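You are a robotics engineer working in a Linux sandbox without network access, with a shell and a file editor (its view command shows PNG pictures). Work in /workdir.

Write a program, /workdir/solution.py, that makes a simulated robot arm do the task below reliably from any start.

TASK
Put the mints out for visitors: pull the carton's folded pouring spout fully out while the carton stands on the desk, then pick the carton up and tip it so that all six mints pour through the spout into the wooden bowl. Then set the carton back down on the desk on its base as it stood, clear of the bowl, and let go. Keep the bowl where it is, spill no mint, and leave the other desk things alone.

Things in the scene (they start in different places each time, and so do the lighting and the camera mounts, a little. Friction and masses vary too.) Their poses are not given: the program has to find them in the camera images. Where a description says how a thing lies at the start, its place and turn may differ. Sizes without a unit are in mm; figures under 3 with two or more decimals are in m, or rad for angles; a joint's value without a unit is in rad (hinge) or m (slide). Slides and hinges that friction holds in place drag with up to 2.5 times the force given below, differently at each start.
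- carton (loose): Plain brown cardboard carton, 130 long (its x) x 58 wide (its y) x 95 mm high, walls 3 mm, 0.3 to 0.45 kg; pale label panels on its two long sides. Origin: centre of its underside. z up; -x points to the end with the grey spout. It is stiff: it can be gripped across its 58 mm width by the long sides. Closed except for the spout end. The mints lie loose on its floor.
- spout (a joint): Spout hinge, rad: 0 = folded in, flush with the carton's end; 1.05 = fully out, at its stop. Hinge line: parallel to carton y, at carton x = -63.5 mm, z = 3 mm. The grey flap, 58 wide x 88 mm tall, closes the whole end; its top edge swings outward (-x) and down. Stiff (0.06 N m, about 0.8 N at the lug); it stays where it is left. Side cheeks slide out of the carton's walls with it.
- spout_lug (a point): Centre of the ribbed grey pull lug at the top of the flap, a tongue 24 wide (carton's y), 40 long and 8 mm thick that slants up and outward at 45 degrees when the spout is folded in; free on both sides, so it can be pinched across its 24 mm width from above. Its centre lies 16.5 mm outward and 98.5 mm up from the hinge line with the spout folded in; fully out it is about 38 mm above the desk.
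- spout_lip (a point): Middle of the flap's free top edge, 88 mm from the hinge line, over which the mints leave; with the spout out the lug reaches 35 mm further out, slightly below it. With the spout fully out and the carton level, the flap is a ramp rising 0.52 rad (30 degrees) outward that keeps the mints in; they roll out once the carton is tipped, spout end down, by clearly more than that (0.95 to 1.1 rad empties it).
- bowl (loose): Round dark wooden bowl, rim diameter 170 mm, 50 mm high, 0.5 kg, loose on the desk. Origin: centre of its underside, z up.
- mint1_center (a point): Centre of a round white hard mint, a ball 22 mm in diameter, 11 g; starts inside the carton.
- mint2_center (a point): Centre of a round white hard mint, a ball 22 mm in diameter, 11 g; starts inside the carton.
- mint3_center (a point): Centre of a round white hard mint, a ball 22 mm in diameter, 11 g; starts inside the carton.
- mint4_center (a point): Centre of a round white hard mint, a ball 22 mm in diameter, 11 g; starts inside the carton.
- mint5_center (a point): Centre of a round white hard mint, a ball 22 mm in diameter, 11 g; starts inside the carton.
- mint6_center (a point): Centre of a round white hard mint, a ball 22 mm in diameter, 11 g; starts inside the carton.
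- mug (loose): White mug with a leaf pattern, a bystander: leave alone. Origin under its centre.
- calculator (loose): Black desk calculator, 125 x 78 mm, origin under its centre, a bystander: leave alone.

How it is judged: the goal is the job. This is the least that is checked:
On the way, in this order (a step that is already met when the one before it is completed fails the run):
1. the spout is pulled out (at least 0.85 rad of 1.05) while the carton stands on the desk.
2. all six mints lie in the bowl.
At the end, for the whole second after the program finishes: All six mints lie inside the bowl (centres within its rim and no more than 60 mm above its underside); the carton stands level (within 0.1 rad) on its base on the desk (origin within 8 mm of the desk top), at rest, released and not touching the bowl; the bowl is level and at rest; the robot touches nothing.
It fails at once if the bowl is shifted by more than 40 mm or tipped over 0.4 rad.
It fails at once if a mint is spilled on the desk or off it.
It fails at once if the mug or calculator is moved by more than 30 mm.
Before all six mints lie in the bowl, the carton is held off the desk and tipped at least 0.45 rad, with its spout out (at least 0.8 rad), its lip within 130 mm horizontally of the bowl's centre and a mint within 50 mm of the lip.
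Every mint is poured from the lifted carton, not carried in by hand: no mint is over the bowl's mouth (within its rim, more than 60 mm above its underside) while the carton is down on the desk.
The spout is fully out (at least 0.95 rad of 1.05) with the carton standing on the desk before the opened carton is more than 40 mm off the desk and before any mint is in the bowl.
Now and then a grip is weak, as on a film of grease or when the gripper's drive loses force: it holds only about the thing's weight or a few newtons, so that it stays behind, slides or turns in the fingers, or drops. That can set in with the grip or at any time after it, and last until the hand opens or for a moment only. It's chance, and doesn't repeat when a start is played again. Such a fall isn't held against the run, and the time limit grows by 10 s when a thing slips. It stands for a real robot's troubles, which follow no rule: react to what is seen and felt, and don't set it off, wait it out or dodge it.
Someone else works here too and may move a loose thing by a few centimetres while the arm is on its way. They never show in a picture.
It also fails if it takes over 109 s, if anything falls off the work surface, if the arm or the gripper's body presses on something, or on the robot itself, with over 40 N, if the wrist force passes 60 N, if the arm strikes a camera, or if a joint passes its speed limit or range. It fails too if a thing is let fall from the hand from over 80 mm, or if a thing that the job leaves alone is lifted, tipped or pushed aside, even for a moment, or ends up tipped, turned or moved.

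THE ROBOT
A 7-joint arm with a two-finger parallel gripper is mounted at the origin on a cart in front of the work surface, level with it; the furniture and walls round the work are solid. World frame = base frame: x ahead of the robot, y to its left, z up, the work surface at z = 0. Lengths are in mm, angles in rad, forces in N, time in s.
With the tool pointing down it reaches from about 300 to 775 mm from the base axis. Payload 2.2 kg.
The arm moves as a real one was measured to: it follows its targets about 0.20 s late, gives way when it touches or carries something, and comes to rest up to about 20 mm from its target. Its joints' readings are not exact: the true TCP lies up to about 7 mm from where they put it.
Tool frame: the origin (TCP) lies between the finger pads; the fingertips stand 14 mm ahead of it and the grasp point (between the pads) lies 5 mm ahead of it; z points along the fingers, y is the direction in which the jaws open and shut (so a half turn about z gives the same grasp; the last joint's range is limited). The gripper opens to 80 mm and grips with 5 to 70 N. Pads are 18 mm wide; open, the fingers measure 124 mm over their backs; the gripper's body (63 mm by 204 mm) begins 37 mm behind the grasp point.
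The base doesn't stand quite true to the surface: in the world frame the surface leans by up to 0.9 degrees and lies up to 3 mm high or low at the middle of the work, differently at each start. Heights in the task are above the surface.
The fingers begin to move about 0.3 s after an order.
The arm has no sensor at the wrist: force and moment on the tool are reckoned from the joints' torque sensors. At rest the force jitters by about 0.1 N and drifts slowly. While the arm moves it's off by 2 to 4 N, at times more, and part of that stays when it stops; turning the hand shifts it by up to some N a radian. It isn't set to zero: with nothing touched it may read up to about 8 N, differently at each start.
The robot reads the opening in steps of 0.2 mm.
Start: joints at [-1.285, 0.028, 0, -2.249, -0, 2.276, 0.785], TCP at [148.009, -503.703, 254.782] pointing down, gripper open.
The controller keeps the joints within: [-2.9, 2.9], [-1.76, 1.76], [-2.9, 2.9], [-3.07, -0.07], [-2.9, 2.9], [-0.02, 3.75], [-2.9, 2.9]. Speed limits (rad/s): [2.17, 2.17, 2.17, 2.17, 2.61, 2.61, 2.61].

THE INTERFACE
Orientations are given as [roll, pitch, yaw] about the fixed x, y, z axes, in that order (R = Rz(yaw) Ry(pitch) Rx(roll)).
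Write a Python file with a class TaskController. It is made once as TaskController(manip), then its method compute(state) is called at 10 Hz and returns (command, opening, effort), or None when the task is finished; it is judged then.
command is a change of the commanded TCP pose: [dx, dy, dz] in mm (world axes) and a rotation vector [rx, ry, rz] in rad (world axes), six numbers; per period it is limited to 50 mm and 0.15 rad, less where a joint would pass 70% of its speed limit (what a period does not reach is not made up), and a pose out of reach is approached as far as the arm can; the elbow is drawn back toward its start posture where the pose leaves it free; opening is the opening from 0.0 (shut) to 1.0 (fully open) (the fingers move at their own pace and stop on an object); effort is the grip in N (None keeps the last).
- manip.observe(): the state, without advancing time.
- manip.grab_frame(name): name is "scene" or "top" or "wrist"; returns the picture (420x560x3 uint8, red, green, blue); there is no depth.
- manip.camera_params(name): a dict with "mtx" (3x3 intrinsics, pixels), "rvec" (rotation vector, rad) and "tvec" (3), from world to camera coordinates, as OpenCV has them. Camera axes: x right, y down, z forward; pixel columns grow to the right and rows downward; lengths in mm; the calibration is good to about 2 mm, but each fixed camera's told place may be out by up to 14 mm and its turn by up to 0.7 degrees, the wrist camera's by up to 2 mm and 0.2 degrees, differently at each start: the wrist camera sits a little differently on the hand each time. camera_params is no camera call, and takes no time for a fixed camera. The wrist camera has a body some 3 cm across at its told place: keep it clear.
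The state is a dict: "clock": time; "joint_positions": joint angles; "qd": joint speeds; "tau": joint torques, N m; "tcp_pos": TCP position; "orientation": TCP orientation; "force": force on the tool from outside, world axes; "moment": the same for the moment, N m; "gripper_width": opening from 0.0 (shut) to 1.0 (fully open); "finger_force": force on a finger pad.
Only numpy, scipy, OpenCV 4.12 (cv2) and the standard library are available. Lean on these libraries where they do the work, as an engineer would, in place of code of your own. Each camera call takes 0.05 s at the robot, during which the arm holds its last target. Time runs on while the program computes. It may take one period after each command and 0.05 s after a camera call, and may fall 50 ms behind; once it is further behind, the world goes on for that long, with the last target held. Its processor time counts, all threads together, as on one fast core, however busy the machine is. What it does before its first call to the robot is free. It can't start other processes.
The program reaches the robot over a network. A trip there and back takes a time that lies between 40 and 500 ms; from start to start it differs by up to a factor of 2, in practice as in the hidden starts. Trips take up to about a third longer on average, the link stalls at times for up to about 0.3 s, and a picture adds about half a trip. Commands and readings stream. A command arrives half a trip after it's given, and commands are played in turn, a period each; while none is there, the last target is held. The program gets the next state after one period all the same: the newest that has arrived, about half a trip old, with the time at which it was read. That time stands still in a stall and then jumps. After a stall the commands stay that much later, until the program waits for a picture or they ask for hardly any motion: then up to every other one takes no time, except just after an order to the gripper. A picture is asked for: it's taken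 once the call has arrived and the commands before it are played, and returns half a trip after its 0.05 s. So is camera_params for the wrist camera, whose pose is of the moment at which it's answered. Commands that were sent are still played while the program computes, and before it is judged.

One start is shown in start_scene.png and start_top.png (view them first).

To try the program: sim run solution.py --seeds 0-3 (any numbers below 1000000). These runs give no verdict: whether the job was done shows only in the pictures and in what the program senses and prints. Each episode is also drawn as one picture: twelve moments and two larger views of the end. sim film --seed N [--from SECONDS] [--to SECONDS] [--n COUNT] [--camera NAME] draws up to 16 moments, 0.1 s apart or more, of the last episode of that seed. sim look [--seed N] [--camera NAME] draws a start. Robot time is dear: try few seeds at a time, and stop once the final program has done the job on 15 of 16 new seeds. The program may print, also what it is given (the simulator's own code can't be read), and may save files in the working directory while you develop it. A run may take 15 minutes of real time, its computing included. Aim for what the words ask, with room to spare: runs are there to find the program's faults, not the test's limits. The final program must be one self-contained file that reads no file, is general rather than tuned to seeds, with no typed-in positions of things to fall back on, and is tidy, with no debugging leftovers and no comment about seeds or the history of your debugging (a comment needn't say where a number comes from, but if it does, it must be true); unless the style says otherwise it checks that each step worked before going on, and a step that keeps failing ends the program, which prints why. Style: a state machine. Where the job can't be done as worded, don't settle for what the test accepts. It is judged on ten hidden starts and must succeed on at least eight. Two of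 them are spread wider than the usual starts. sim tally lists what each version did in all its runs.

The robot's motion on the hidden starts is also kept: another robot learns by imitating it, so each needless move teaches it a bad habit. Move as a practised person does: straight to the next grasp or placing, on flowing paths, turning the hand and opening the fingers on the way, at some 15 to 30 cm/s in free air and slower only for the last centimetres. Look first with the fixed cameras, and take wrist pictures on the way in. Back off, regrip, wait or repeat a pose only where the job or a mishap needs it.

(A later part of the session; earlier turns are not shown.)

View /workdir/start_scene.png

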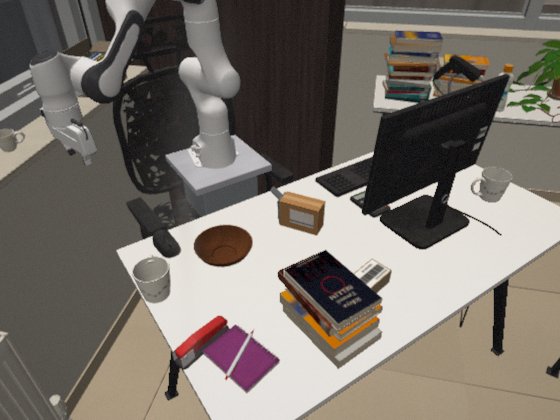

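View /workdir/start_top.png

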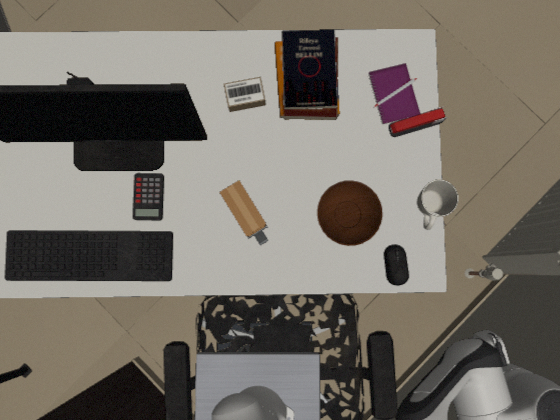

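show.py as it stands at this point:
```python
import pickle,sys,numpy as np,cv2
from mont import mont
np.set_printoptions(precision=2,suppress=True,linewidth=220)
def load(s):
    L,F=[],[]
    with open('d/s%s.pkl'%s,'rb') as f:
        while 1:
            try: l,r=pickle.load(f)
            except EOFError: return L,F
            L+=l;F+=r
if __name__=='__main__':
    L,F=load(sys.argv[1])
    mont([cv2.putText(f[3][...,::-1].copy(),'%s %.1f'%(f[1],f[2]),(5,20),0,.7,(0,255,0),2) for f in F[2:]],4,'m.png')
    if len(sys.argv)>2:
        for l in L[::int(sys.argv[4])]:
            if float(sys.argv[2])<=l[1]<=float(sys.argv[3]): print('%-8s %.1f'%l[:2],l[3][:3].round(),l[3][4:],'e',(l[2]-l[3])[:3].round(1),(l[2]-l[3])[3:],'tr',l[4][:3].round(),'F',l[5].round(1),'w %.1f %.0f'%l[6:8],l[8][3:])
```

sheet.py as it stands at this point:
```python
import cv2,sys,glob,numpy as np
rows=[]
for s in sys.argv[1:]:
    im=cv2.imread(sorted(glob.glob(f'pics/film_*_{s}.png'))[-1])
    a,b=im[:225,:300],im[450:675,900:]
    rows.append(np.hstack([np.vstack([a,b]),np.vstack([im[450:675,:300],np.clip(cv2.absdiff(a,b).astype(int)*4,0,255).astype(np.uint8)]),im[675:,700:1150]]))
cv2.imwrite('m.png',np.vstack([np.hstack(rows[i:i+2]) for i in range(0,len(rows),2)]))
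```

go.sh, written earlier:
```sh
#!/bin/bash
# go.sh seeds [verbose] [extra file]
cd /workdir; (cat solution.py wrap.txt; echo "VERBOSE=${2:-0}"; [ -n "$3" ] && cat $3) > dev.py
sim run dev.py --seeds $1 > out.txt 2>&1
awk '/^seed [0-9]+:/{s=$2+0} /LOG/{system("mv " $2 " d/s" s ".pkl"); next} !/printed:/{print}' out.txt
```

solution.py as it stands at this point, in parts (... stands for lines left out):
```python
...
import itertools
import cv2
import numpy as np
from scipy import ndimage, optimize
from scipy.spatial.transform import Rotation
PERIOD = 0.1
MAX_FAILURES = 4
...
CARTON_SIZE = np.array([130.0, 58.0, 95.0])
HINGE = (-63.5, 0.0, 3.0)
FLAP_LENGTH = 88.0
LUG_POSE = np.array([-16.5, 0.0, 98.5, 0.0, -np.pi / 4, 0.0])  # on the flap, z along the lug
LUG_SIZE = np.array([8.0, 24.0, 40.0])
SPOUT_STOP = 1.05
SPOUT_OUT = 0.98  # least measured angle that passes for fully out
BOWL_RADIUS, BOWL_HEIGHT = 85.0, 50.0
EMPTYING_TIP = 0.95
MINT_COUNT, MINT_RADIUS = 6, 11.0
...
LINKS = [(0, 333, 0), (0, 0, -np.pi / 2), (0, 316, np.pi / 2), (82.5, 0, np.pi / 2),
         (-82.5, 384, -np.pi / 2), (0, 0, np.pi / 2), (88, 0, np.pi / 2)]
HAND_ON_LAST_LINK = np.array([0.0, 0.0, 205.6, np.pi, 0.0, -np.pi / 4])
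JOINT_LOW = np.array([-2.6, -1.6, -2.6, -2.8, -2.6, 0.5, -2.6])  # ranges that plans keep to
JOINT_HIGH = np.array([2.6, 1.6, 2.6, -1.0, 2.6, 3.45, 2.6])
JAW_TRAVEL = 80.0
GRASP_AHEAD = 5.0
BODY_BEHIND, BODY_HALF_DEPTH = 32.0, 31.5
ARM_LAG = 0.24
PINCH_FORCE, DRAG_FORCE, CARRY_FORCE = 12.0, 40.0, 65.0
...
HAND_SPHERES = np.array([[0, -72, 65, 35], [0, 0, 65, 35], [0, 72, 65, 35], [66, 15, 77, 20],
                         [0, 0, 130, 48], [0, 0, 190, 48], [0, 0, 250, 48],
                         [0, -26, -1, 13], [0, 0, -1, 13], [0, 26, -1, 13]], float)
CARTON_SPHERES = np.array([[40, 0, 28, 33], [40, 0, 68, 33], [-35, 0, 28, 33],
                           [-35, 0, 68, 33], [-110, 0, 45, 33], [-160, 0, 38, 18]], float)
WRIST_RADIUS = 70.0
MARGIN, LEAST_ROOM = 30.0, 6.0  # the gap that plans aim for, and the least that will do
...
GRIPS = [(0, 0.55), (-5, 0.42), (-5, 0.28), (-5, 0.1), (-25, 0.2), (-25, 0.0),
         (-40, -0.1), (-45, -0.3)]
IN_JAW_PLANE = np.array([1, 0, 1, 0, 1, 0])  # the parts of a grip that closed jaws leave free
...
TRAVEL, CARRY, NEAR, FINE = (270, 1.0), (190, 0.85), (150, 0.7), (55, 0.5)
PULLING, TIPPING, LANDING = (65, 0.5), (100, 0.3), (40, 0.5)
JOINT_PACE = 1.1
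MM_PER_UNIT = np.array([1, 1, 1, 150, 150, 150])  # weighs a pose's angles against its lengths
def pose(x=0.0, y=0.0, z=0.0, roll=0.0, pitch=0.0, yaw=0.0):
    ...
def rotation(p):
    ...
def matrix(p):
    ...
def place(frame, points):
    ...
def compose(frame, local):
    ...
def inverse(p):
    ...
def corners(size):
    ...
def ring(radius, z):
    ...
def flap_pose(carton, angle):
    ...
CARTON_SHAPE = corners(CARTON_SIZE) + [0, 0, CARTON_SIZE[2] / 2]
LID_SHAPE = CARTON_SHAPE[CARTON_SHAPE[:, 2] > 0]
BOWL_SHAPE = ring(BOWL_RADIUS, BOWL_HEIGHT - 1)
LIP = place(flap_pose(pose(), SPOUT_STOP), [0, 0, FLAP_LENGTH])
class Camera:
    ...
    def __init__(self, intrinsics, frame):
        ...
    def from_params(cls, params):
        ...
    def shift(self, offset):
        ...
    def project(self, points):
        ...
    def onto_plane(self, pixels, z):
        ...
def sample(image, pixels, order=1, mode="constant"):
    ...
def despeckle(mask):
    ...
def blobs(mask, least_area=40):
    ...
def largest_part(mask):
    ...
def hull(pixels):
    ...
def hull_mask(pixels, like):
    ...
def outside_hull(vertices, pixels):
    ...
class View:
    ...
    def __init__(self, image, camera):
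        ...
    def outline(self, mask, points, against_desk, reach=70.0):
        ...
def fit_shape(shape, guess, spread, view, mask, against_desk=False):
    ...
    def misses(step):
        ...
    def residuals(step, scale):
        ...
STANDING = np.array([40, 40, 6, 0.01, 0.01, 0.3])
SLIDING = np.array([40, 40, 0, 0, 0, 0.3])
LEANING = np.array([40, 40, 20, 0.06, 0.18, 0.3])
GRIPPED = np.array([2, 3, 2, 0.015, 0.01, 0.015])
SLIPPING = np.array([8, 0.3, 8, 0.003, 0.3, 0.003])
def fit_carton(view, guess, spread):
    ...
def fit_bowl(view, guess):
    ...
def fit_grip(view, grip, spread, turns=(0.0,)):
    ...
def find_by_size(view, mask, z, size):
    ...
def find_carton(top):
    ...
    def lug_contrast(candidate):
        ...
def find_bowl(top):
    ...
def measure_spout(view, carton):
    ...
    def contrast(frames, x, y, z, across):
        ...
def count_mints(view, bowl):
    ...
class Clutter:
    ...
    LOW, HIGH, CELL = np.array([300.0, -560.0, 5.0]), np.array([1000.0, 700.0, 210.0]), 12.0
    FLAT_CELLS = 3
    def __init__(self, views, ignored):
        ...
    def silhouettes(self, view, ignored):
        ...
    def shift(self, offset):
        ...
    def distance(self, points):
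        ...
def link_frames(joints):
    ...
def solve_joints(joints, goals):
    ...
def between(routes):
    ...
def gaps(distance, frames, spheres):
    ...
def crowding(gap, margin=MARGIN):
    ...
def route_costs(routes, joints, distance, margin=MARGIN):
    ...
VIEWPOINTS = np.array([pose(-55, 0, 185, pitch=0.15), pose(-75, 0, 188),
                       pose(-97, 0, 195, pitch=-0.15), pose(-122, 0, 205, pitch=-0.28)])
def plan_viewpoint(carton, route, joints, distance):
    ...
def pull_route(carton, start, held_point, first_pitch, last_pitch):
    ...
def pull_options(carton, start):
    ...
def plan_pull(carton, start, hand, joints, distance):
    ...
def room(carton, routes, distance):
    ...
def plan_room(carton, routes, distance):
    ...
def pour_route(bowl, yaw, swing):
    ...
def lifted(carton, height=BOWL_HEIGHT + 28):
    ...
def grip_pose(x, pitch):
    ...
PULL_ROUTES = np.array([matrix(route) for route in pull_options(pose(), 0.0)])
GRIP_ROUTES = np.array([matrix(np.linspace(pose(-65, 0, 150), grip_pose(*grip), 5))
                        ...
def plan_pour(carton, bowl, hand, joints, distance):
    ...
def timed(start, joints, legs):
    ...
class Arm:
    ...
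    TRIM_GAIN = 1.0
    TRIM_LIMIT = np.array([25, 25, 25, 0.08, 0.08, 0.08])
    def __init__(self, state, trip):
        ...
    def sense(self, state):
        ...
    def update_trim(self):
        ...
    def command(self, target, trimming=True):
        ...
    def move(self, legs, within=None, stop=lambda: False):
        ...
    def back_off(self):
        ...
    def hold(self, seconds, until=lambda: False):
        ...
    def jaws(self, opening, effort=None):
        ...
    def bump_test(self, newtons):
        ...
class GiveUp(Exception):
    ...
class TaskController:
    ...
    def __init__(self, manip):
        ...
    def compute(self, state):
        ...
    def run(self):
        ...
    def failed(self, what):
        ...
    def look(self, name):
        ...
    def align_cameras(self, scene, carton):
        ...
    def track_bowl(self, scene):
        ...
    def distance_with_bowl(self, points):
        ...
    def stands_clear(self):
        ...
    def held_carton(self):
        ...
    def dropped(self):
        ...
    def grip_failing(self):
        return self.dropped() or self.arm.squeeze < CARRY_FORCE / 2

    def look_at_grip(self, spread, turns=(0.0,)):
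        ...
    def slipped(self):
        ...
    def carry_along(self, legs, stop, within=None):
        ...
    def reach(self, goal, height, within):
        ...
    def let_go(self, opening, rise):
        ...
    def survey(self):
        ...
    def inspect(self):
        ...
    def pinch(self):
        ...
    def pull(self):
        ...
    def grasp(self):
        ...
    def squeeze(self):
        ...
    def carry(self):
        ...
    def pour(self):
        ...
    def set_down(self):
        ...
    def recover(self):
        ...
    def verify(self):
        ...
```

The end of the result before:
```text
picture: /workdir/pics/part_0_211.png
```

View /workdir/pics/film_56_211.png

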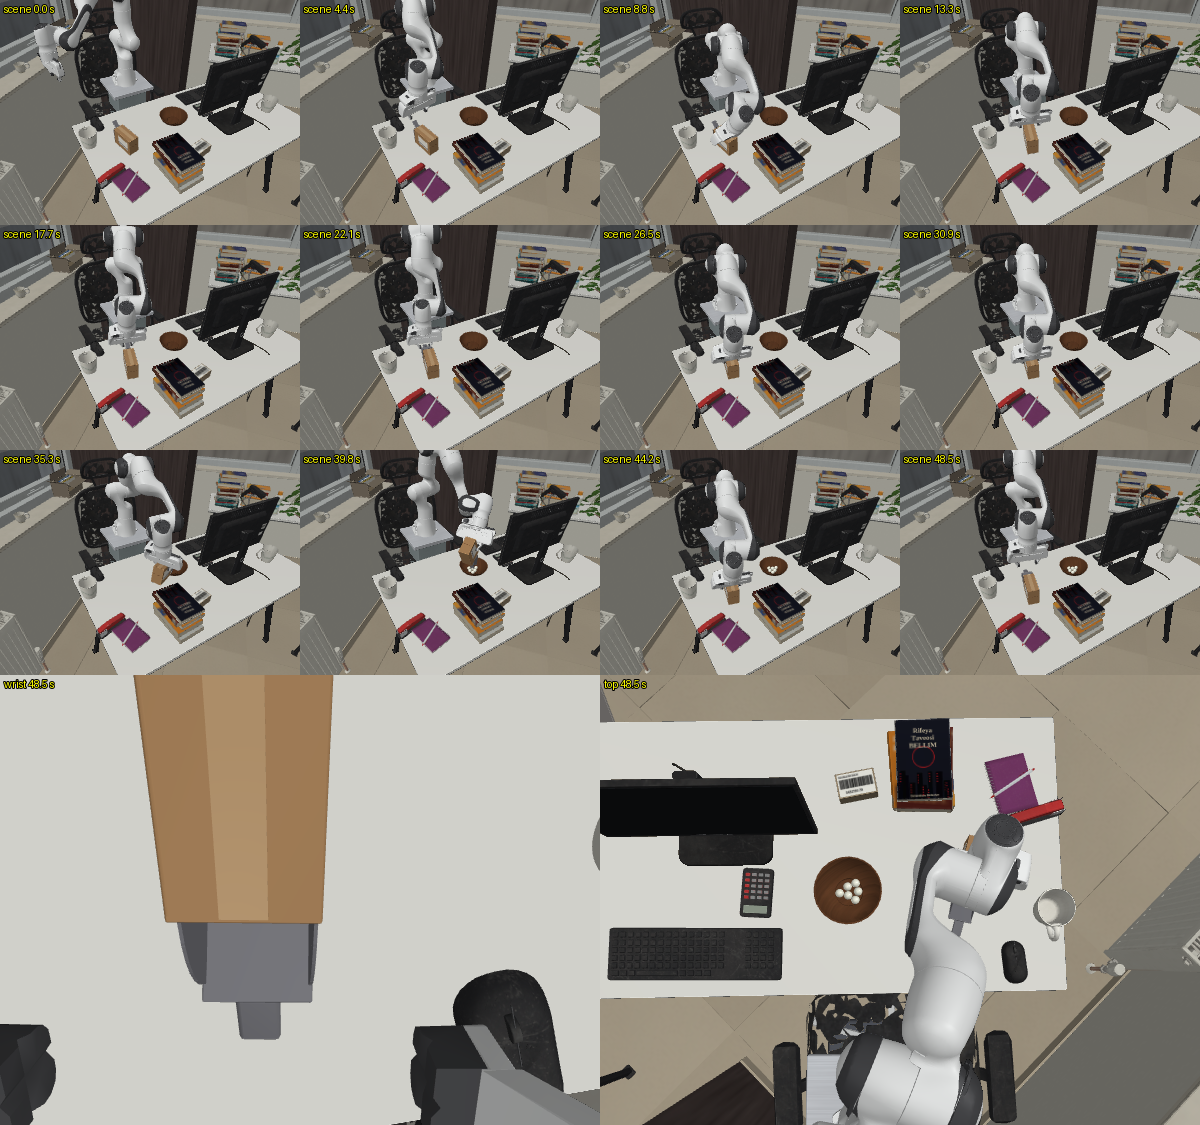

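```bash
cd /workdir && ./go.sh 211; python3 - <<'EOF'
from show import load
for s in '211 4 5 6 21 102 103'.split():
    L,F=load(s)
    i=[k for k,l in enumerate(L) if l[0] in('squeeze','grasp','carry','set_down') and l[7]>0.5 and L[k-1][7]<=0.5]
    for k in i: print(s,[(l[0][:2],round(l[1],2),round(l[6],1),round(l[7],1)) for l in L[k-1:k+6]])
EOF
```

```text
seed 211: ran (45.1 s, 0.43 s of it while the program computed)
  peaks (forces smoothed over 0.04 s; joint_speed as a share of its limit): {'wrist_N': 12.96, 'joint_speed': 0.48}
    4.9 s: there is no room to pull the spout.
      4.9 inspect  w 79.9 carton [ 614.18 -282.45   -1.49   -0.01   -0.      0.24] spout 0.070
      7.0 grasp    w 79.9 
      8.4 squeeze  w 57.2 grip [ 7.47  0.05 83.27 -0.01  0.57 -0.  ] heading [-1.2  0. ] bowl [562.76  49.86  -1.49]
     12.5 set_down w 69.3 
     15.3 inspect  w 79.9 carton [ 619.5  -257.54   -2.68   -0.01   -0.01   -0.27] spout 0.075
     18.7 pinch    w 23.7 pitch 0.25 0.0
     22.0 pull     w 35.0 
     24.6 inspect  w 44.0 carton [ 621.95 -257.65   -1.28   -0.01   -0.01   -0.23] spout 1.045
     26.5 grasp    w 79.9 
     28.0 squeeze  w 57.0 grip [ 4.8  -0.17 78.73  0.01  0.43  0.01] heading [-1.  0.] bowl [562.76  49.86  -1.49]
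     31.1 carry    w 57.0 
     35.7 pour     w 57.0 
     40.5 set_down w 73.4 
     43.0 inspect  w 79.9 carton [ 624.22 -258.54   -2.52   -0.01   -0.01   -0.24] spout 1.045
    Done: all the mints are in the bowl and the carton is back.
     43.6 verify   w 79.9 
seed 211 drawn, picture: /workdir/pics/film_57_211.png
1 run
211 [('sq', 7.69, 73.2, 0.0), ('sq', 7.79, 63.5, 0.7), ('se', 8.42, 57.2, 34.5), ('se', 8.53, 57.2, 34.5), ('se', 8.62, 57.2, 34.5), ('se', 8.72, 57.2, 34.5), ('se', 8.82, 57.2, 34.5)]
211 [('sq', 27.33, 63.5, 0.0), ('ca', 27.96, 57.0, 65.0), ('ca', 28.06, 57.0, 65.0), ('ca', 28.16, 57.0, 65.0), ('ca', 28.26, 57.0, 65.0), ('ca', 28.35, 57.0, 65.0), ('ca', 28.46, 57.0, 65.0)]
4 [('sq', 15.82, 68.3, 0.0), ('sq', 15.93, 58.7, 0.8), ('ca', 16.4, 57.0, 65.0), ('ca', 16.51, 57.0, 65.0), ('ca', 16.61, 57.0, 65.0), ('ca', 16.71, 57.0, 65.0), ('ca', 16.81, 57.0, 65.0)]
4 [('sq', 25.54, 67.6, 0.0), ('sq', 25.64, 57.7, 1.0), ('ca', 26.12, 57.0, 65.0), ('ca', 26.23, 57.0, 65.0), ('ca', 26.32, 57.0, 65.0), ('ca', 26.43, 57.0, 65.0), ('ca', 26.53, 57.0, 65.0)]
5 [('gr', 13.5, 79.9, 0.0), ('gr', 13.59, 79.9, 2.7), ('gr', 13.69, 79.9, 6.2), ('gr', 13.79, 79.9, 7.7), ('gr', 13.9, 79.9, 8.7), ('gr', 14.0, 79.9, 9.0), ('gr', 14.09, 79.9, 7.8)]
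5 [('sq', 18.73, 59.4, 0.0), ('ca', 19.18, 57.0, 64.9), ('ca', 19.28, 57.0, 64.9), ('ca', 19.38, 57.0, 64.9), ('ca', 19.48, 57.0, 64.9), ('ca', 19.58, 57.0, 64.9), ('ca', 19.68, 57.0, 64.9)]
6 [('sq', 23.62, 65.9, 0.0), ('ca', 24.18, 57.0, 65.0), ('ca', 24.28, 57.0, 65.0), ('ca', 24.38, 57.0, 65.0), ('ca', 24.48, 57.0, 65.0), ('ca', 24.58, 57.0, 65.0), ('ca', 24.68, 57.0, 65.0)]
21 [('sq', 15.42, 66.9, 0.0), ('sq', 15.51, 57.7, 2.1), ('ca', 16.02, 57.0, 64.9), ('ca', 16.12, 57.0, 64.9), ('ca', 16.23, 57.0, 64.9), ('ca', 16.32, 57.0, 64.9), ('ca', 16.42, 57.0, 64.9)]
102 [('gr', 17.53, 63.5, 0.0), ('gr', 18.23, 57.5, 11.0), ('gr', 18.32, 57.5, 11.0), ('gr', 18.42, 57.5, 11.0), ('gr', 18.52, 57.5, 11.0), ('gr', 18.61, 57.5, 11.0), ('gr', 18.73, 57.5, 11.0)]
102 [('gr', 24.31, 62.8, 0.0), ('ca', 24.99, 57.0, 64.9), ('ca', 25.1, 57.0, 64.9), ('ca', 25.2, 57.0, 64.9), ('ca', 25.29, 57.0, 64.9), ('ca', 25.4, 57.0, 64.9), ('ca', 25.49, 57.0, 64.8)]
103 [('gr', 15.49, 67.6, 0.0), ('gr', 15.59, 57.7, 1.0), ('gr', 16.13, 57.5, 19.4), ('gr', 16.23, 57.5, 19.4), ('gr', 16.32, 57.5, 19.4), ('gr', 16.43, 57.5, 19.4), ('gr', 16.52, 57.5, 19.4)]
103 [('gr', 21.75, 67.6, 0.0), ('ca', 22.27, 57.0, 65.0), ('ca', 22.37, 57.0, 65.0), ('ca', 22.48, 57.0, 65.0), ('ca', 22.57, 57.0, 65.0), ('ca', 22.67, 57.0, 65.0), ('ca', 22.77, 57.0, 65.0)]
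```

```bash
cd /workdir && python3 - <<'EOF'
from show import load
import glob,re,numpy as np
for f in sorted(glob.glob('d/s*.pkl')):
    s=re.findall(r's(\d+)\.pkl',f)
    if not s: continue
    try: L,F=load(s[0])
    except: continue
    q=np.array([l[7] for l in L if l[0] in('carry','pour')])
    if len(q): print(s[0],np.sort(q)[[0,3,-1]].round(1),end=' | ')
EOF
```

```text
0 [13.5 13.5 60. ] | 1 [59.9 59.9 60. ] | 100 [65. 65. 65.] | 101 [65. 65. 65.] | 102 [64.8 64.8 64.9] | 103 [65. 65. 65.] | 104 [65. 65. 65.] | 14 [60. 60. 60.] | 2 [59.9 59.9 60. ] | 21 [64.9 64.9 64.9] | 211 [65. 65. 65.] | 28 [64.9 64.9 65. ] | 3 [60. 60. 60.] | 35 [60. 60. 60.] | 37 [64.8 64.8 64.9] | 4 [65. 65. 65.] | 5 [64.9 64.9 64.9] | 6 [65. 65. 65.] | 61 [65. 65. 65.] | 63 [65. 65. 65.] | 82 [60. 60. 60.] |
```

```bash
cd /workdir && sed -i 's|self.arm.squeeze < CARRY_FORCE / 2|self.arm.squeeze < 0.85 * CARRY_FORCE|' solution.py && grep -n "0.85 \* CARRY" solution.py && python3 sheet.py 208 209 210 211 && cp m.png m0.png; sim run solution.py --seeds 300-303 | grep -v -e drawn -e printed; sim run solution.py --seeds 304-307| grep -v -e drawn -e printed; python3 sheet.py 300 301 302 303 304 305 306 307
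```

View /workdir/m.png

View /workdir/m0.png

```text
772:        return self.dropped() or self.arm.squeeze < 0.85 * CARRY_FORCE
seed 300: ran (32.31 s, 0.4 s of it while the program computed)
  peaks (forces smoothed over 0.04 s; joint_speed as a share of its limit): {'wrist_N': 10.24, 'joint_speed': 0.48}
    Done: all the mints are in the bowl and the carton is back.
seed 301: ran (42.27 s, 0.49 s of it while the program computed)
  peaks (forces smoothed over 0.04 s; joint_speed as a share of its limit): {'wrist_N': 12.0, 'joint_speed': 0.46}
    4.3 s: there is no room to pull the spout.
    Done: the carton is emptied and back; the partly hidden bowl shows 0.
seed 302: ran (65.77 s, 0.61 s of it while the program computed)
  peaks (forces smoothed over 0.04 s; joint_speed as a share of its limit): {'wrist_N': 10.65, 'joint_speed': 0.38}
    5.0 s: there is no room to pull the spout.
    9.2 s: the fingers have no firm hold of the carton.
    11.4 s: there is no room to pull the spout.
    28.7 s: the spout is not fully out.
    33.1 s: the fingers missed the lug.
    35.3 s: the spout is not fully out.
    Done: all the mints are in the bowl and the carton is back.
seed 303: ran (37.31 s, 0.41 s of it while the program computed)
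  peaks (forces smoothed over 0.04 s; joint_speed as a share of its limit): {'wrist_N': 10.79, 'joint_speed': 0.45}
    Done: all the mints are in the bowl and the carton is back.
4 run
seed 304: ran (34.51 s, 0.35 s of it while the program computed)
  peaks (forces smoothed over 0.04 s; joint_speed as a share of its limit): {'wrist_N': 11.72, 'joint_speed': 0.43}
    Done: all the mints are in the bowl and the carton is back.
seed 305: ran (34.66 s, 0.37 s of it while the program computed)
  peaks (forces smoothed over 0.04 s; joint_speed as a share of its limit): {'wrist_N': 12.72, 'joint_speed': 0.43}
    Done: all the mints are in the bowl and the carton is back.
seed 306: ran (40.16 s, 0.47 s of it while the program computed)
  peaks (forces smoothed over 0.04 s; joint_speed as a share of its limit): {'wrist_N': 10.04, 'joint_speed': 0.48}
    4.1 s: there is no room to pull the spout.
    Done: all the mints are in the bowl and the carton is back.
seed 307: ran (33.76 s, 0.38 s of it while the program computed)
  peaks (forces smoothed over 0.04 s; joint_speed as a share of its limit): {'wrist_N': 11.42, 'joint_speed': 0.5}
    Done: all the mints are in the bowl and the carton is back.
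4 run
```

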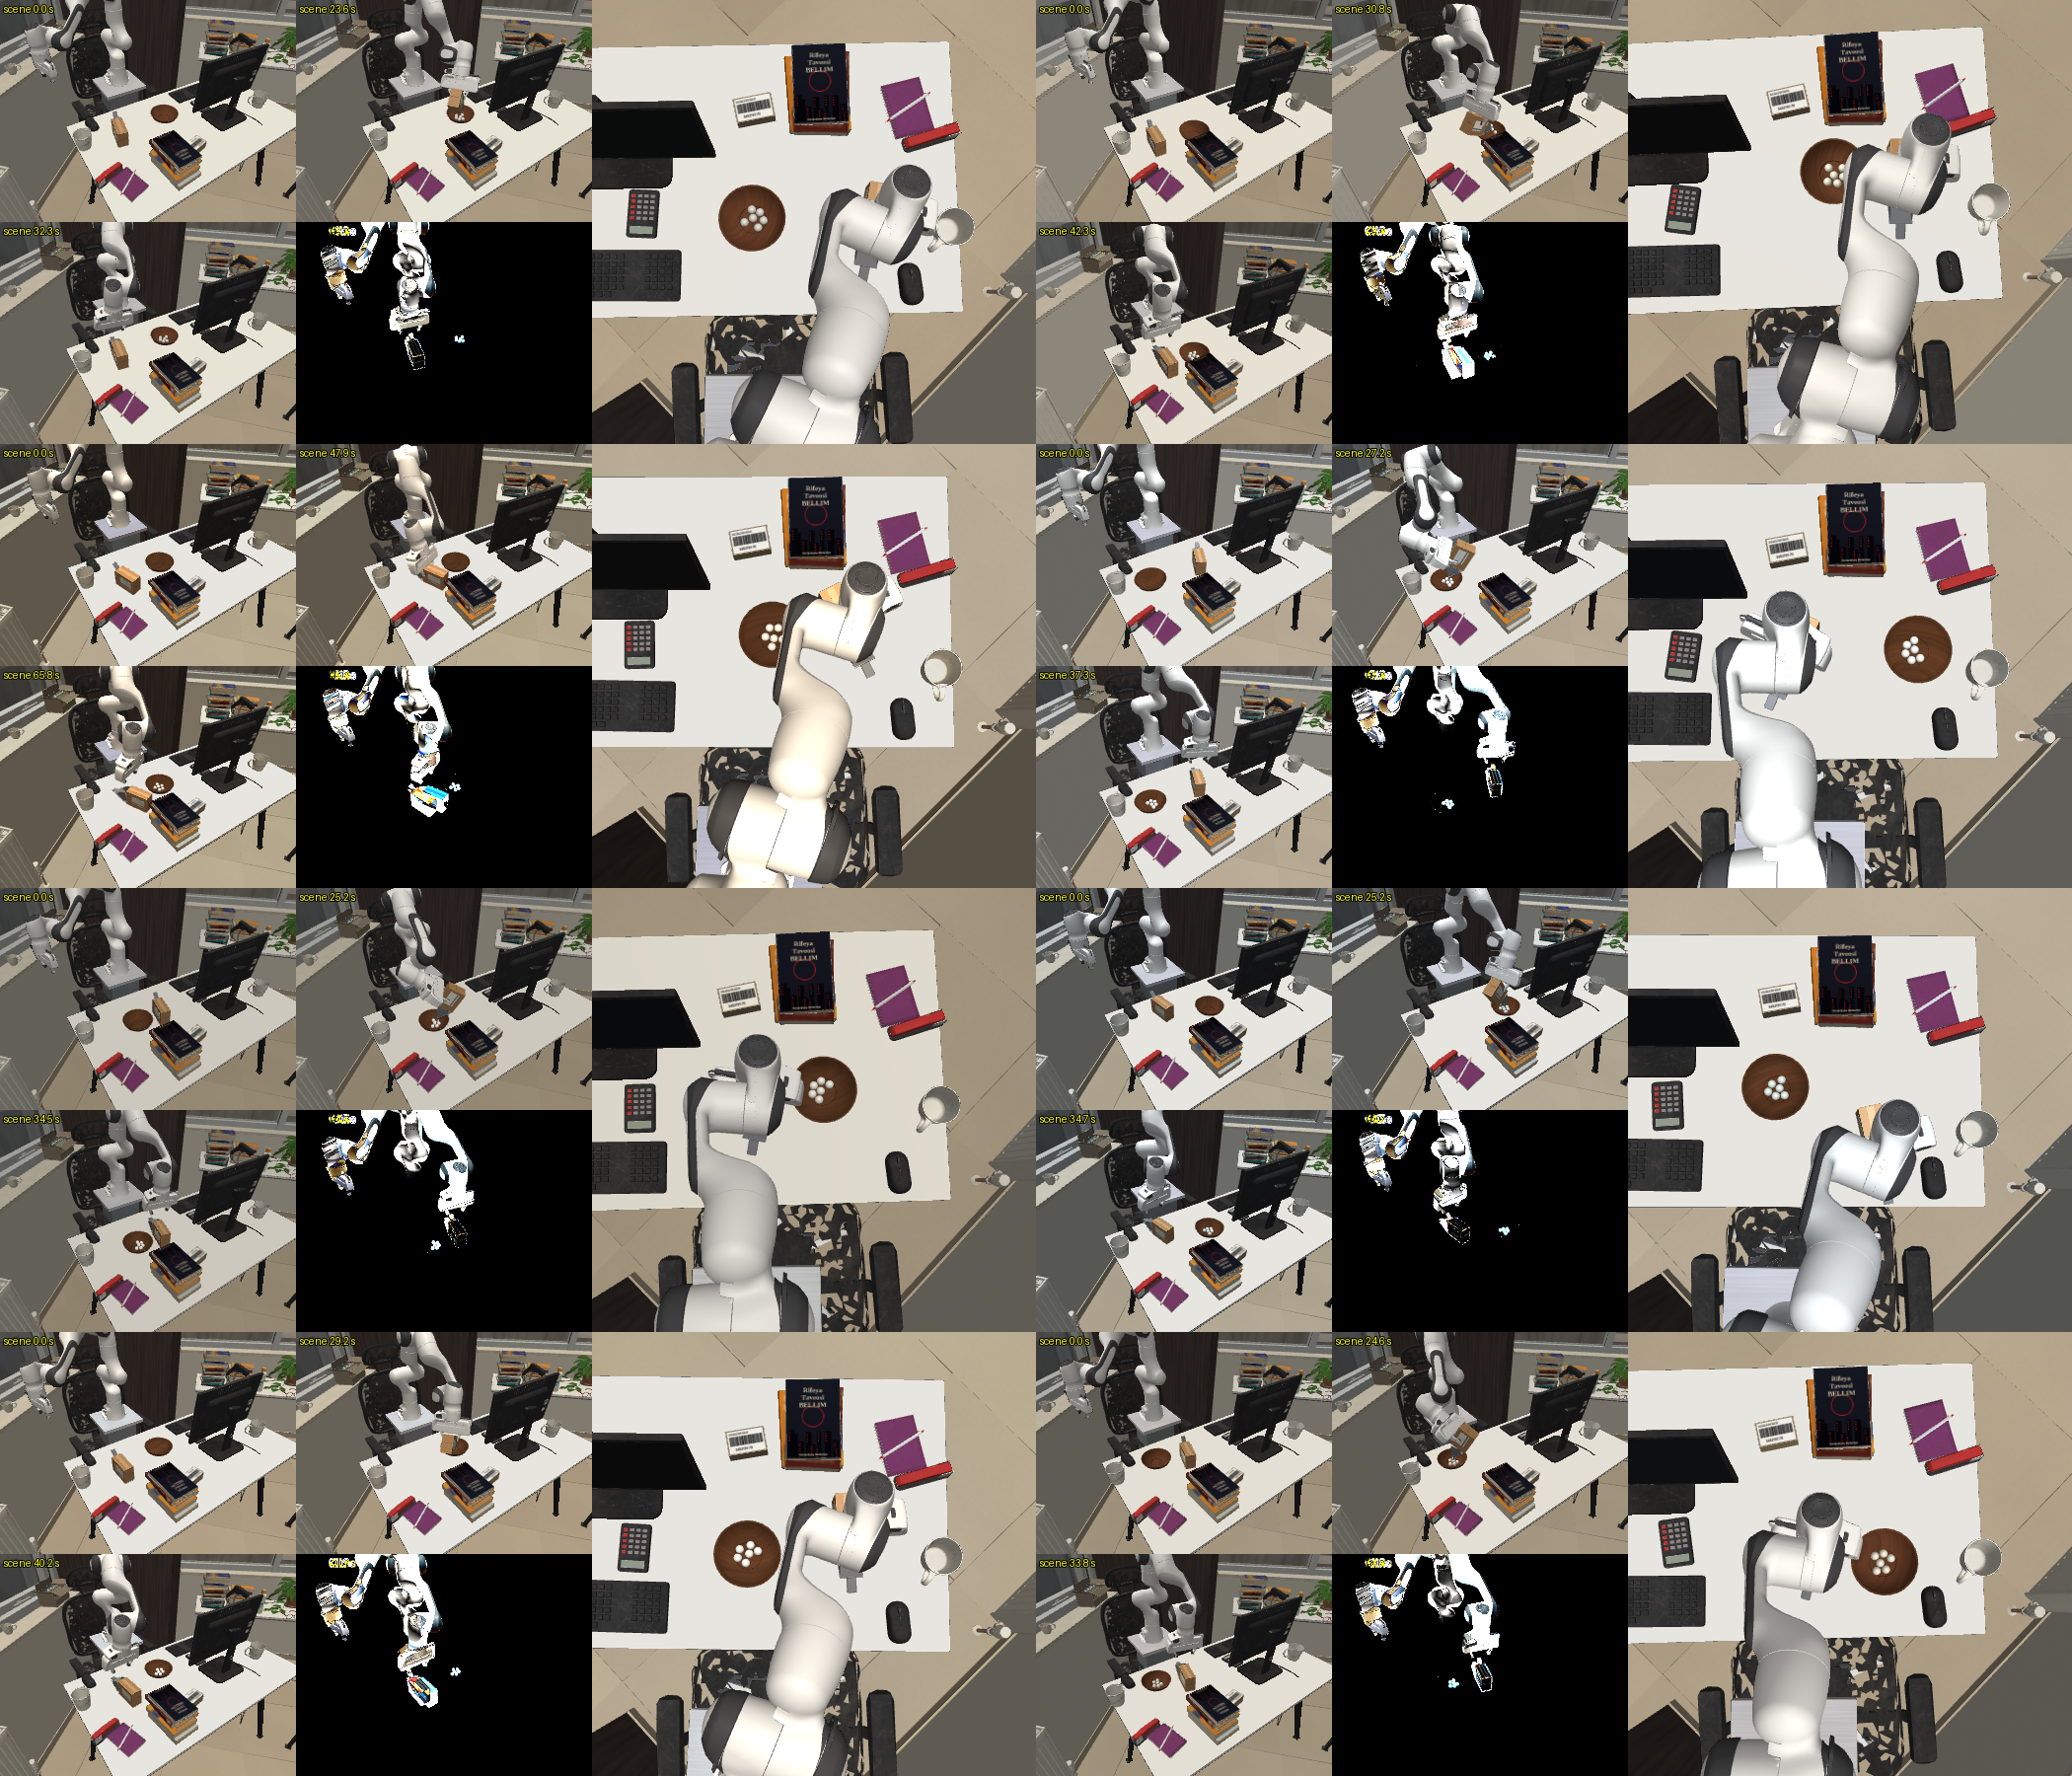

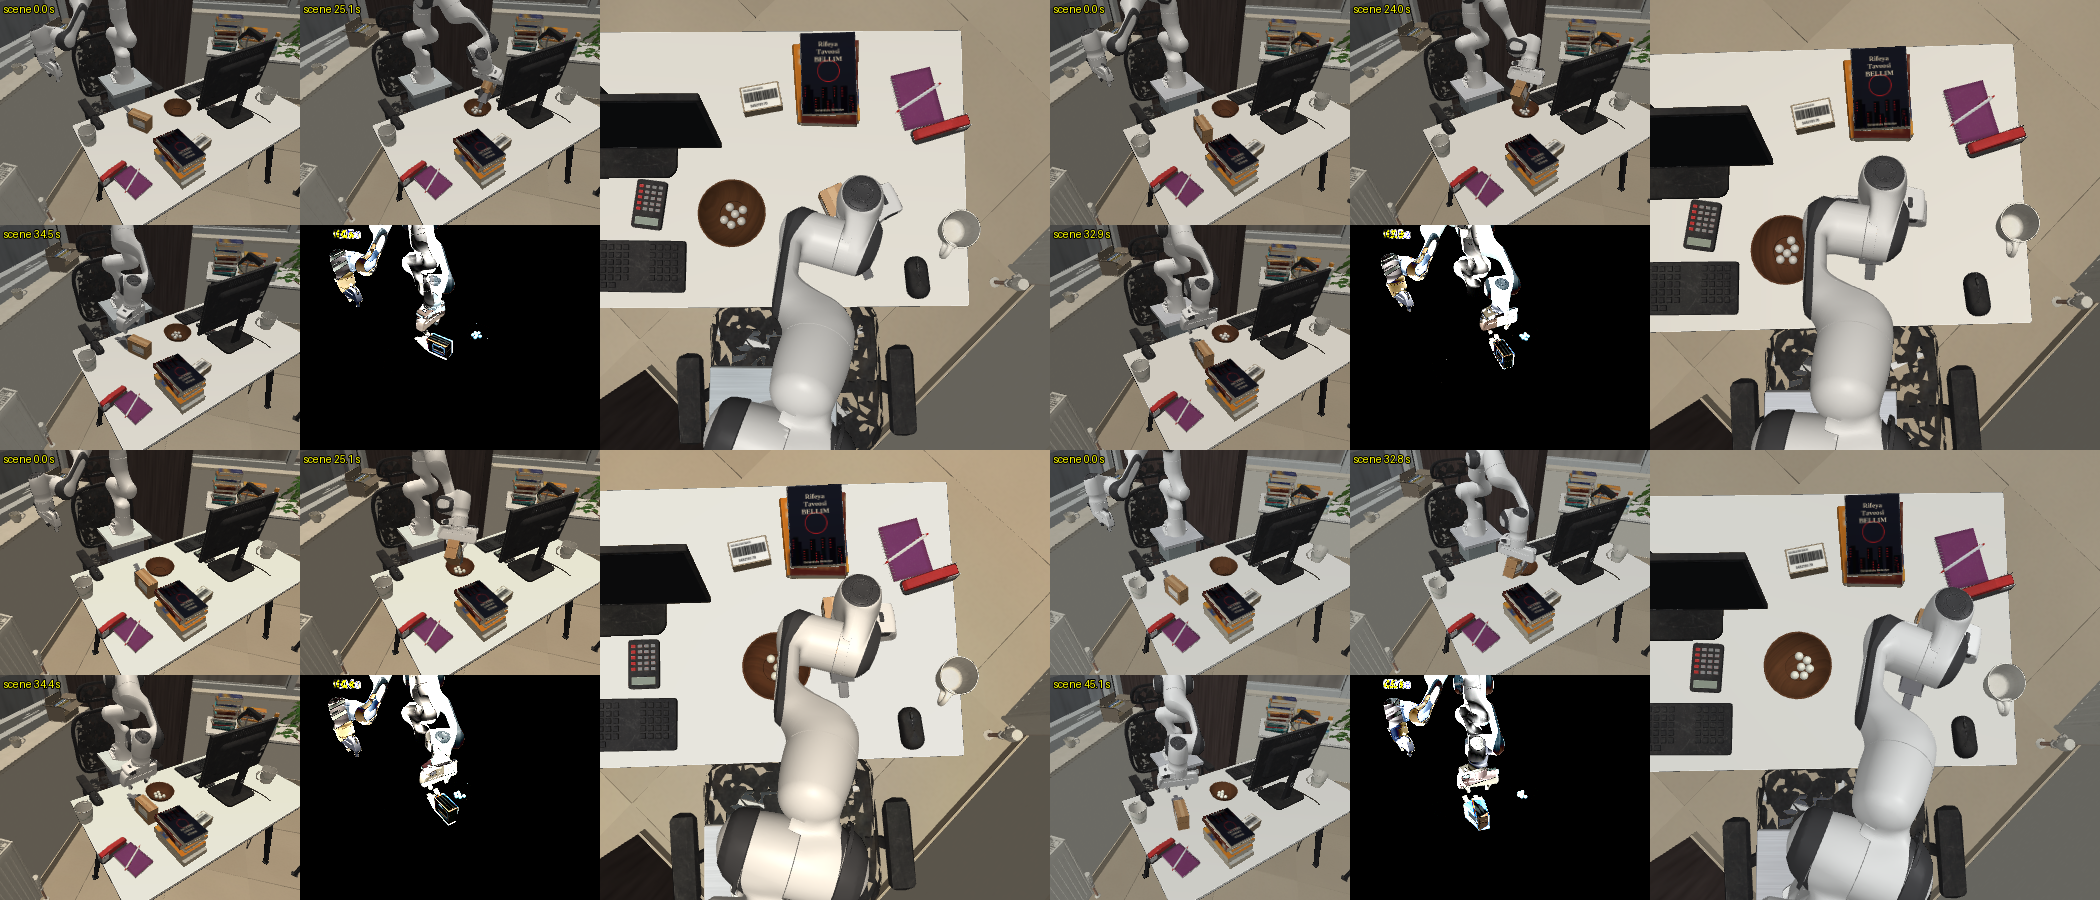

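```bash
cd /workdir && sim film --seed 302 --from 5 --to 42 --n 16 --camera wrist; ./go.sh 301,302 1
```

```text
picture: /workdir/pics/part_1_302.png
seed 301: ran (42.26 s, 0.42 s of it while the program computed)
  peaks (forces smoothed over 0.04 s; joint_speed as a share of its limit): {'wrist_N': 11.98, 'joint_speed': 0.46}
         fit 4 536 [ 609.07 -304.68    0.      0.      0.      3.08] d [ 0.87 -4.46  0.    0.    0.  ] 0.90
         fit 40 536 [635.49 -86.82   0.     0.     0.     0.  ] d [1.04 0.46 0.   0.   0.  ] 1.00
         fit 40 436 [658.44 -64.9    0.     0.     0.     0.  ] d [22.94 21.92  0.    0.    0.  ] 1.00
         fit 8 436 [ 605.27 -305.46    0.      0.      0.     -0.08] d [-3.81 -0.78  0.    0.   -0.02] 0.72
         fit 4 436 [ 656.02 -313.37    0.      0.      0.     -0.2 ] d [46.94 -8.69  0.    0.   -0.14] 0.38
         fit 8 465 [ 615.01 -296.2    -3.21   -0.01    0.     -0.06] d [ 5.94  8.48 -3.21  0.    0.01] 1.00
         fit 8 436 [ 605.35 -305.57    0.      0.      0.     -0.09] d [-9.67 -9.36  0.    0.   -0.03] 0.72
         fit 4 436 [ 640.63 -308.76    0.      0.      0.     -0.09] d [ 25.62 -12.56   0.     0.    -0.03] 0.39
    4.3 s: there is no room to pull the spout.
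      4.3 inspect  w 79.9 carton [ 615.01 -296.2    -3.21   -0.01    0.     -0.06] spout 0.095
      6.2 grasp    w 79.9 
         fit 40 436 [641.37 -78.17  -3.21   0.     0.     0.  ] d [0.02 0.07 0.   0.   0.  ] 1.00
         fit 8 465 [-2.47  0.04  0.58  0.01  0.   -0.  ] d [-2.47  0.04  0.58  0.   -0.  ] 0.99
      7.6 squeeze  w 57.0 grip [ 1.22 -0.04 80.48 -0.01  0.43  0.  ] heading [-1.2  0. ] bowl [641.35 -78.24  -3.21]
     10.3 set_down w 66.9 
         fit 8 465 [ 639.76 -244.11   -4.68   -0.01    0.     -0.06] d [-0.25  2.09 -1.47  0.   -0.  ] 1.00
     12.7 inspect  w 79.9 carton [ 639.76 -244.11   -4.68   -0.01    0.     -0.06] spout 0.090
         fit 8 465 [ 641.11 -242.41   -2.54   -0.01    0.     -0.06] d [1.35 1.7  2.14 0.   0.  ] 1.00
     16.1 pinch    w 23.4 pitch 0.25 0.0
     19.4 pull     w 31.6 
         fit 8 465 [ 642.06 -244.37   -3.58   -0.01    0.     -0.02] d [ 0.95 -1.96 -1.04  0.    0.04] 1.00
     21.8 inspect  w 44.0 carton [ 642.06 -244.37   -3.58   -0.01    0.     -0.02] spout 1.035
     23.7 grasp    w 79.9 
         fit 40 436 [640.69 -78.86  -3.21   0.     0.     0.  ] d [-0.66 -0.62  0.    0.    0.  ] 1.00
         fit 8 465 [-2.78  0.39  1.09 -0.01  0.   -0.  ] d [-2.78  0.39  1.09  0.   -0.  ] 1.00
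     24.9 squeeze  w 57.0 grip [ 0.8  -0.37 75.36  0.01  0.27  0.  ] heading [-1.2  0. ] bowl [641.35 -78.24  -3.21]
         fit 40 436 [641.35 -78.24  -3.21   0.     0.     0.  ] d [0. 0. 0. 0. 0.] 0.00
         fit 8 465 [ 0.02 -0.09 -0.02 -0.    0.   -0.  ] d [ 0.02 -0.09 -0.02  0.   -0.  ] 1.00
     28.5 carry    w 57.0 
         fit 8 465 [-0.13  0.03  0.16  0.    0.    0.  ] d [-0.13  0.03  0.16  0.    0.  ] 0.99
     32.8 pour     w 57.0 
     37.7 set_down w 66.2 
         fit 8 465 [ 644.3  -244.88   -4.52   -0.01    0.     -0.01] d [ 2.23 -0.51 -0.94  0.    0.01] 1.00
     39.9 inspect  w 79.9 carton [ 644.3  -244.88   -4.52   -0.01    0.     -0.01] spout 1.035
    Done: the carton is emptied and back; the partly hidden bowl shows 0.
     40.8 verify   w 79.9 
seed 302: ran (44.98 s, 0.54 s of it while the program computed)
  peaks (forces smoothed over 0.04 s; joint_speed as a share of its limit): {'wrist_N': 9.85, 'joint_speed': 0.4}
         fit 4 536 [ 645.58 -260.27    0.      0.      0.      0.33] d [ 3.28 -4.54  0.    0.    0.01] 0.85
         fit 40 536 [599.9  -29.96   0.     0.     0.     0.  ] d [ 0.73 -0.43  0.    0.    0.  ] 1.00
         fit 40 436 [606.04 -26.59   0.     0.     0.     0.  ] d [6.14 3.37 0.   0.   0.  ] 0.81
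         fit 8 436 [ 635.48 -258.32    0.      0.      0.      0.23] d [-10.1    1.95   0.     0.    -0.1 ] 0.80
         fit 4 436 [ 707.86 -295.49    0.      0.      0.      0.33] d [ 62.28 -35.22   0.     0.    -0.  ] 0.38
         fit 8 465 [ 632.81 -262.57    1.55   -0.02   -0.01    0.34] d [-12.77  -2.3    1.55  -0.01   0.01] 1.00
         fit 8 436 [ 635.6  -258.38    0.      0.      0.      0.23] d [ 2.79  4.19  0.    0.   -0.11] 0.80
         fit 4 436 [ 707.91 -295.49    0.      0.      0.      0.33] d [ 75.1  -32.92   0.     0.    -0.01] 0.38
    5.0 s: there is no room to pull the spout.
      5.0 inspect  w 79.9 carton [ 632.81 -262.57    1.55   -0.02   -0.01    0.34] spout 0.050
      7.0 grasp    w 79.9 
         fit 40 436 [582.11 -37.81   1.55   0.     0.     0.  ] d [-4.89 -5.61  0.    0.    0.  ] 0.91
         fit 8 465 [-5.49 -4.   -7.39 -0.    0.02 -0.01] d [-5.49 -4.   -7.39  0.02 -0.01] 0.71
      8.4 squeeze  w 57.0 grip [ 5.61  4.03 84.61  0.01  0.42  0.01] heading [-1.2  0. ] bowl [587.   -32.2    1.55]
     11.4 set_down w 68.6 
         fit 8 465 [ 643.85 -207.3     0.12   -0.01   -0.01    0.35] d [11.04  5.27 -1.43 -0.01  0.01] 1.00
     13.6 inspect  w 79.9 carton [ 643.85 -207.3     0.12   -0.01   -0.01    0.35] spout 0.045
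         fit 8 465 [ 645.47 -207.      2.37   -0.02   -0.01    0.35] d [ 1.62  0.3   2.25 -0.   -0.  ] 1.00
     17.0 pinch    w 23.7 pitch 0.30 0.15000000000000013
     20.4 pull     w 35.7 
         fit 8 465 [ 645.43 -211.42   -1.22   -0.01   -0.01    0.37] d [-0.04 -4.41 -3.59 -0.01  0.02] 1.00
     22.9 inspect  w 44.0 carton [ 645.43 -211.42   -1.22   -0.01   -0.01    0.37] spout 1.045
     25.0 grasp    w 79.9 
         fit 40 436 [587.16 -32.24   1.55   0.     0.     0.  ] d [ 0.16 -0.04  0.    0.    0.  ] 0.81
         fit 8 465 [ 0.01 -0.17  0.01  0.01  0.    0.02] d [ 0.01 -0.17  0.01  0.    0.02] 1.00
     26.5 squeeze  w 57.0 grip [-44.49   0.17  76.58  -0.    -0.31  -0.02] heading [ 1.6 -0. ] bowl [587.   -32.2    1.55]
         fit 40 436 [586.14 -31.23   1.55   0.     0.     0.  ] d [-0.86  0.97  0.    0.    0.  ] 0.76
         fit 8 465 [-0.06  0.   -0.13  0.    0.01  0.  ] d [-0.06  0.   -0.13  0.01  0.  ] 1.00
     30.3 carry    w 57.0 
         fit 8 465 [ 0.05 -0.    0.11 -0.   -0.01 -0.  ] d [ 0.05 -0.    0.11 -0.01 -0.  ] 1.00
     35.0 pour     w 57.0 
     40.5 set_down w 72.7 
         fit 8 465 [ 646.78 -214.97    1.     -0.01   -0.01    0.4 ] d [ 1.35 -3.55  2.22 -0.01  0.03] 1.00
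     42.9 inspect  w 79.9 carton [ 646.78 -214.97    1.     -0.01   -0.01    0.4 ] spout 1.045
    Done: all the mints are in the bowl and the carton is back.
     43.5 verify   w 79.9 
seed 301 drawn, picture: /workdir/pics/film_67_301.png
seed 302 drawn, picture: /workdir/pics/film_67_302.png
2 run
```

View /workdir/pics/part_1_302.png

```bash
cd /workdir && cat > t12.py <<'EOF'
from solution import *
from show import load
rows=[]
L,F=load('302')
for n,st,t,im,K,fr,hand,c,b,g in F:
    if n=='wrist' and st=='squeeze':
        v=View(im,Camera(K,matrix(inverse(hand))@fr))
        held=place(inverse(g),CARTON_SHAPE)
        o=im.copy(); cv2.polylines(o,[hull(v.camera.project(held)).astype(np.int32)],1,(255,0,0),1)
        rows.append(np.vstack([o,np.dstack([v.cardboard*240,v.wood*240,v.bare*240])])); break
L,F=load('301')
for n,st,t,im,K,fr,hand,c,b,g in F:
    if st=='verify':
        v=View(im,Camera(K,fr)); x,y=v.camera.project(b[:3]+[0,0,25]).astype(int)
        z=lambda a:cv2.resize(a[y-52:y+53,x-70:x+70],None,fx=4,fy=4,interpolation=0)
        o=im.copy(); cv2.polylines(o,[hull(v.camera.project(place(b,BOWL_SHAPE))).astype(np.int32)],1,(255,0,0),1)
        rows.append(np.vstack([z(o),z(np.dstack([v.cardboard*240,v.wood*240,v.bare*240]))]))
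cv2.imwrite('m.png',np.hstack(rows)[...,::-1])
EOF
python3 t12.py
```

View /workdir/m.png

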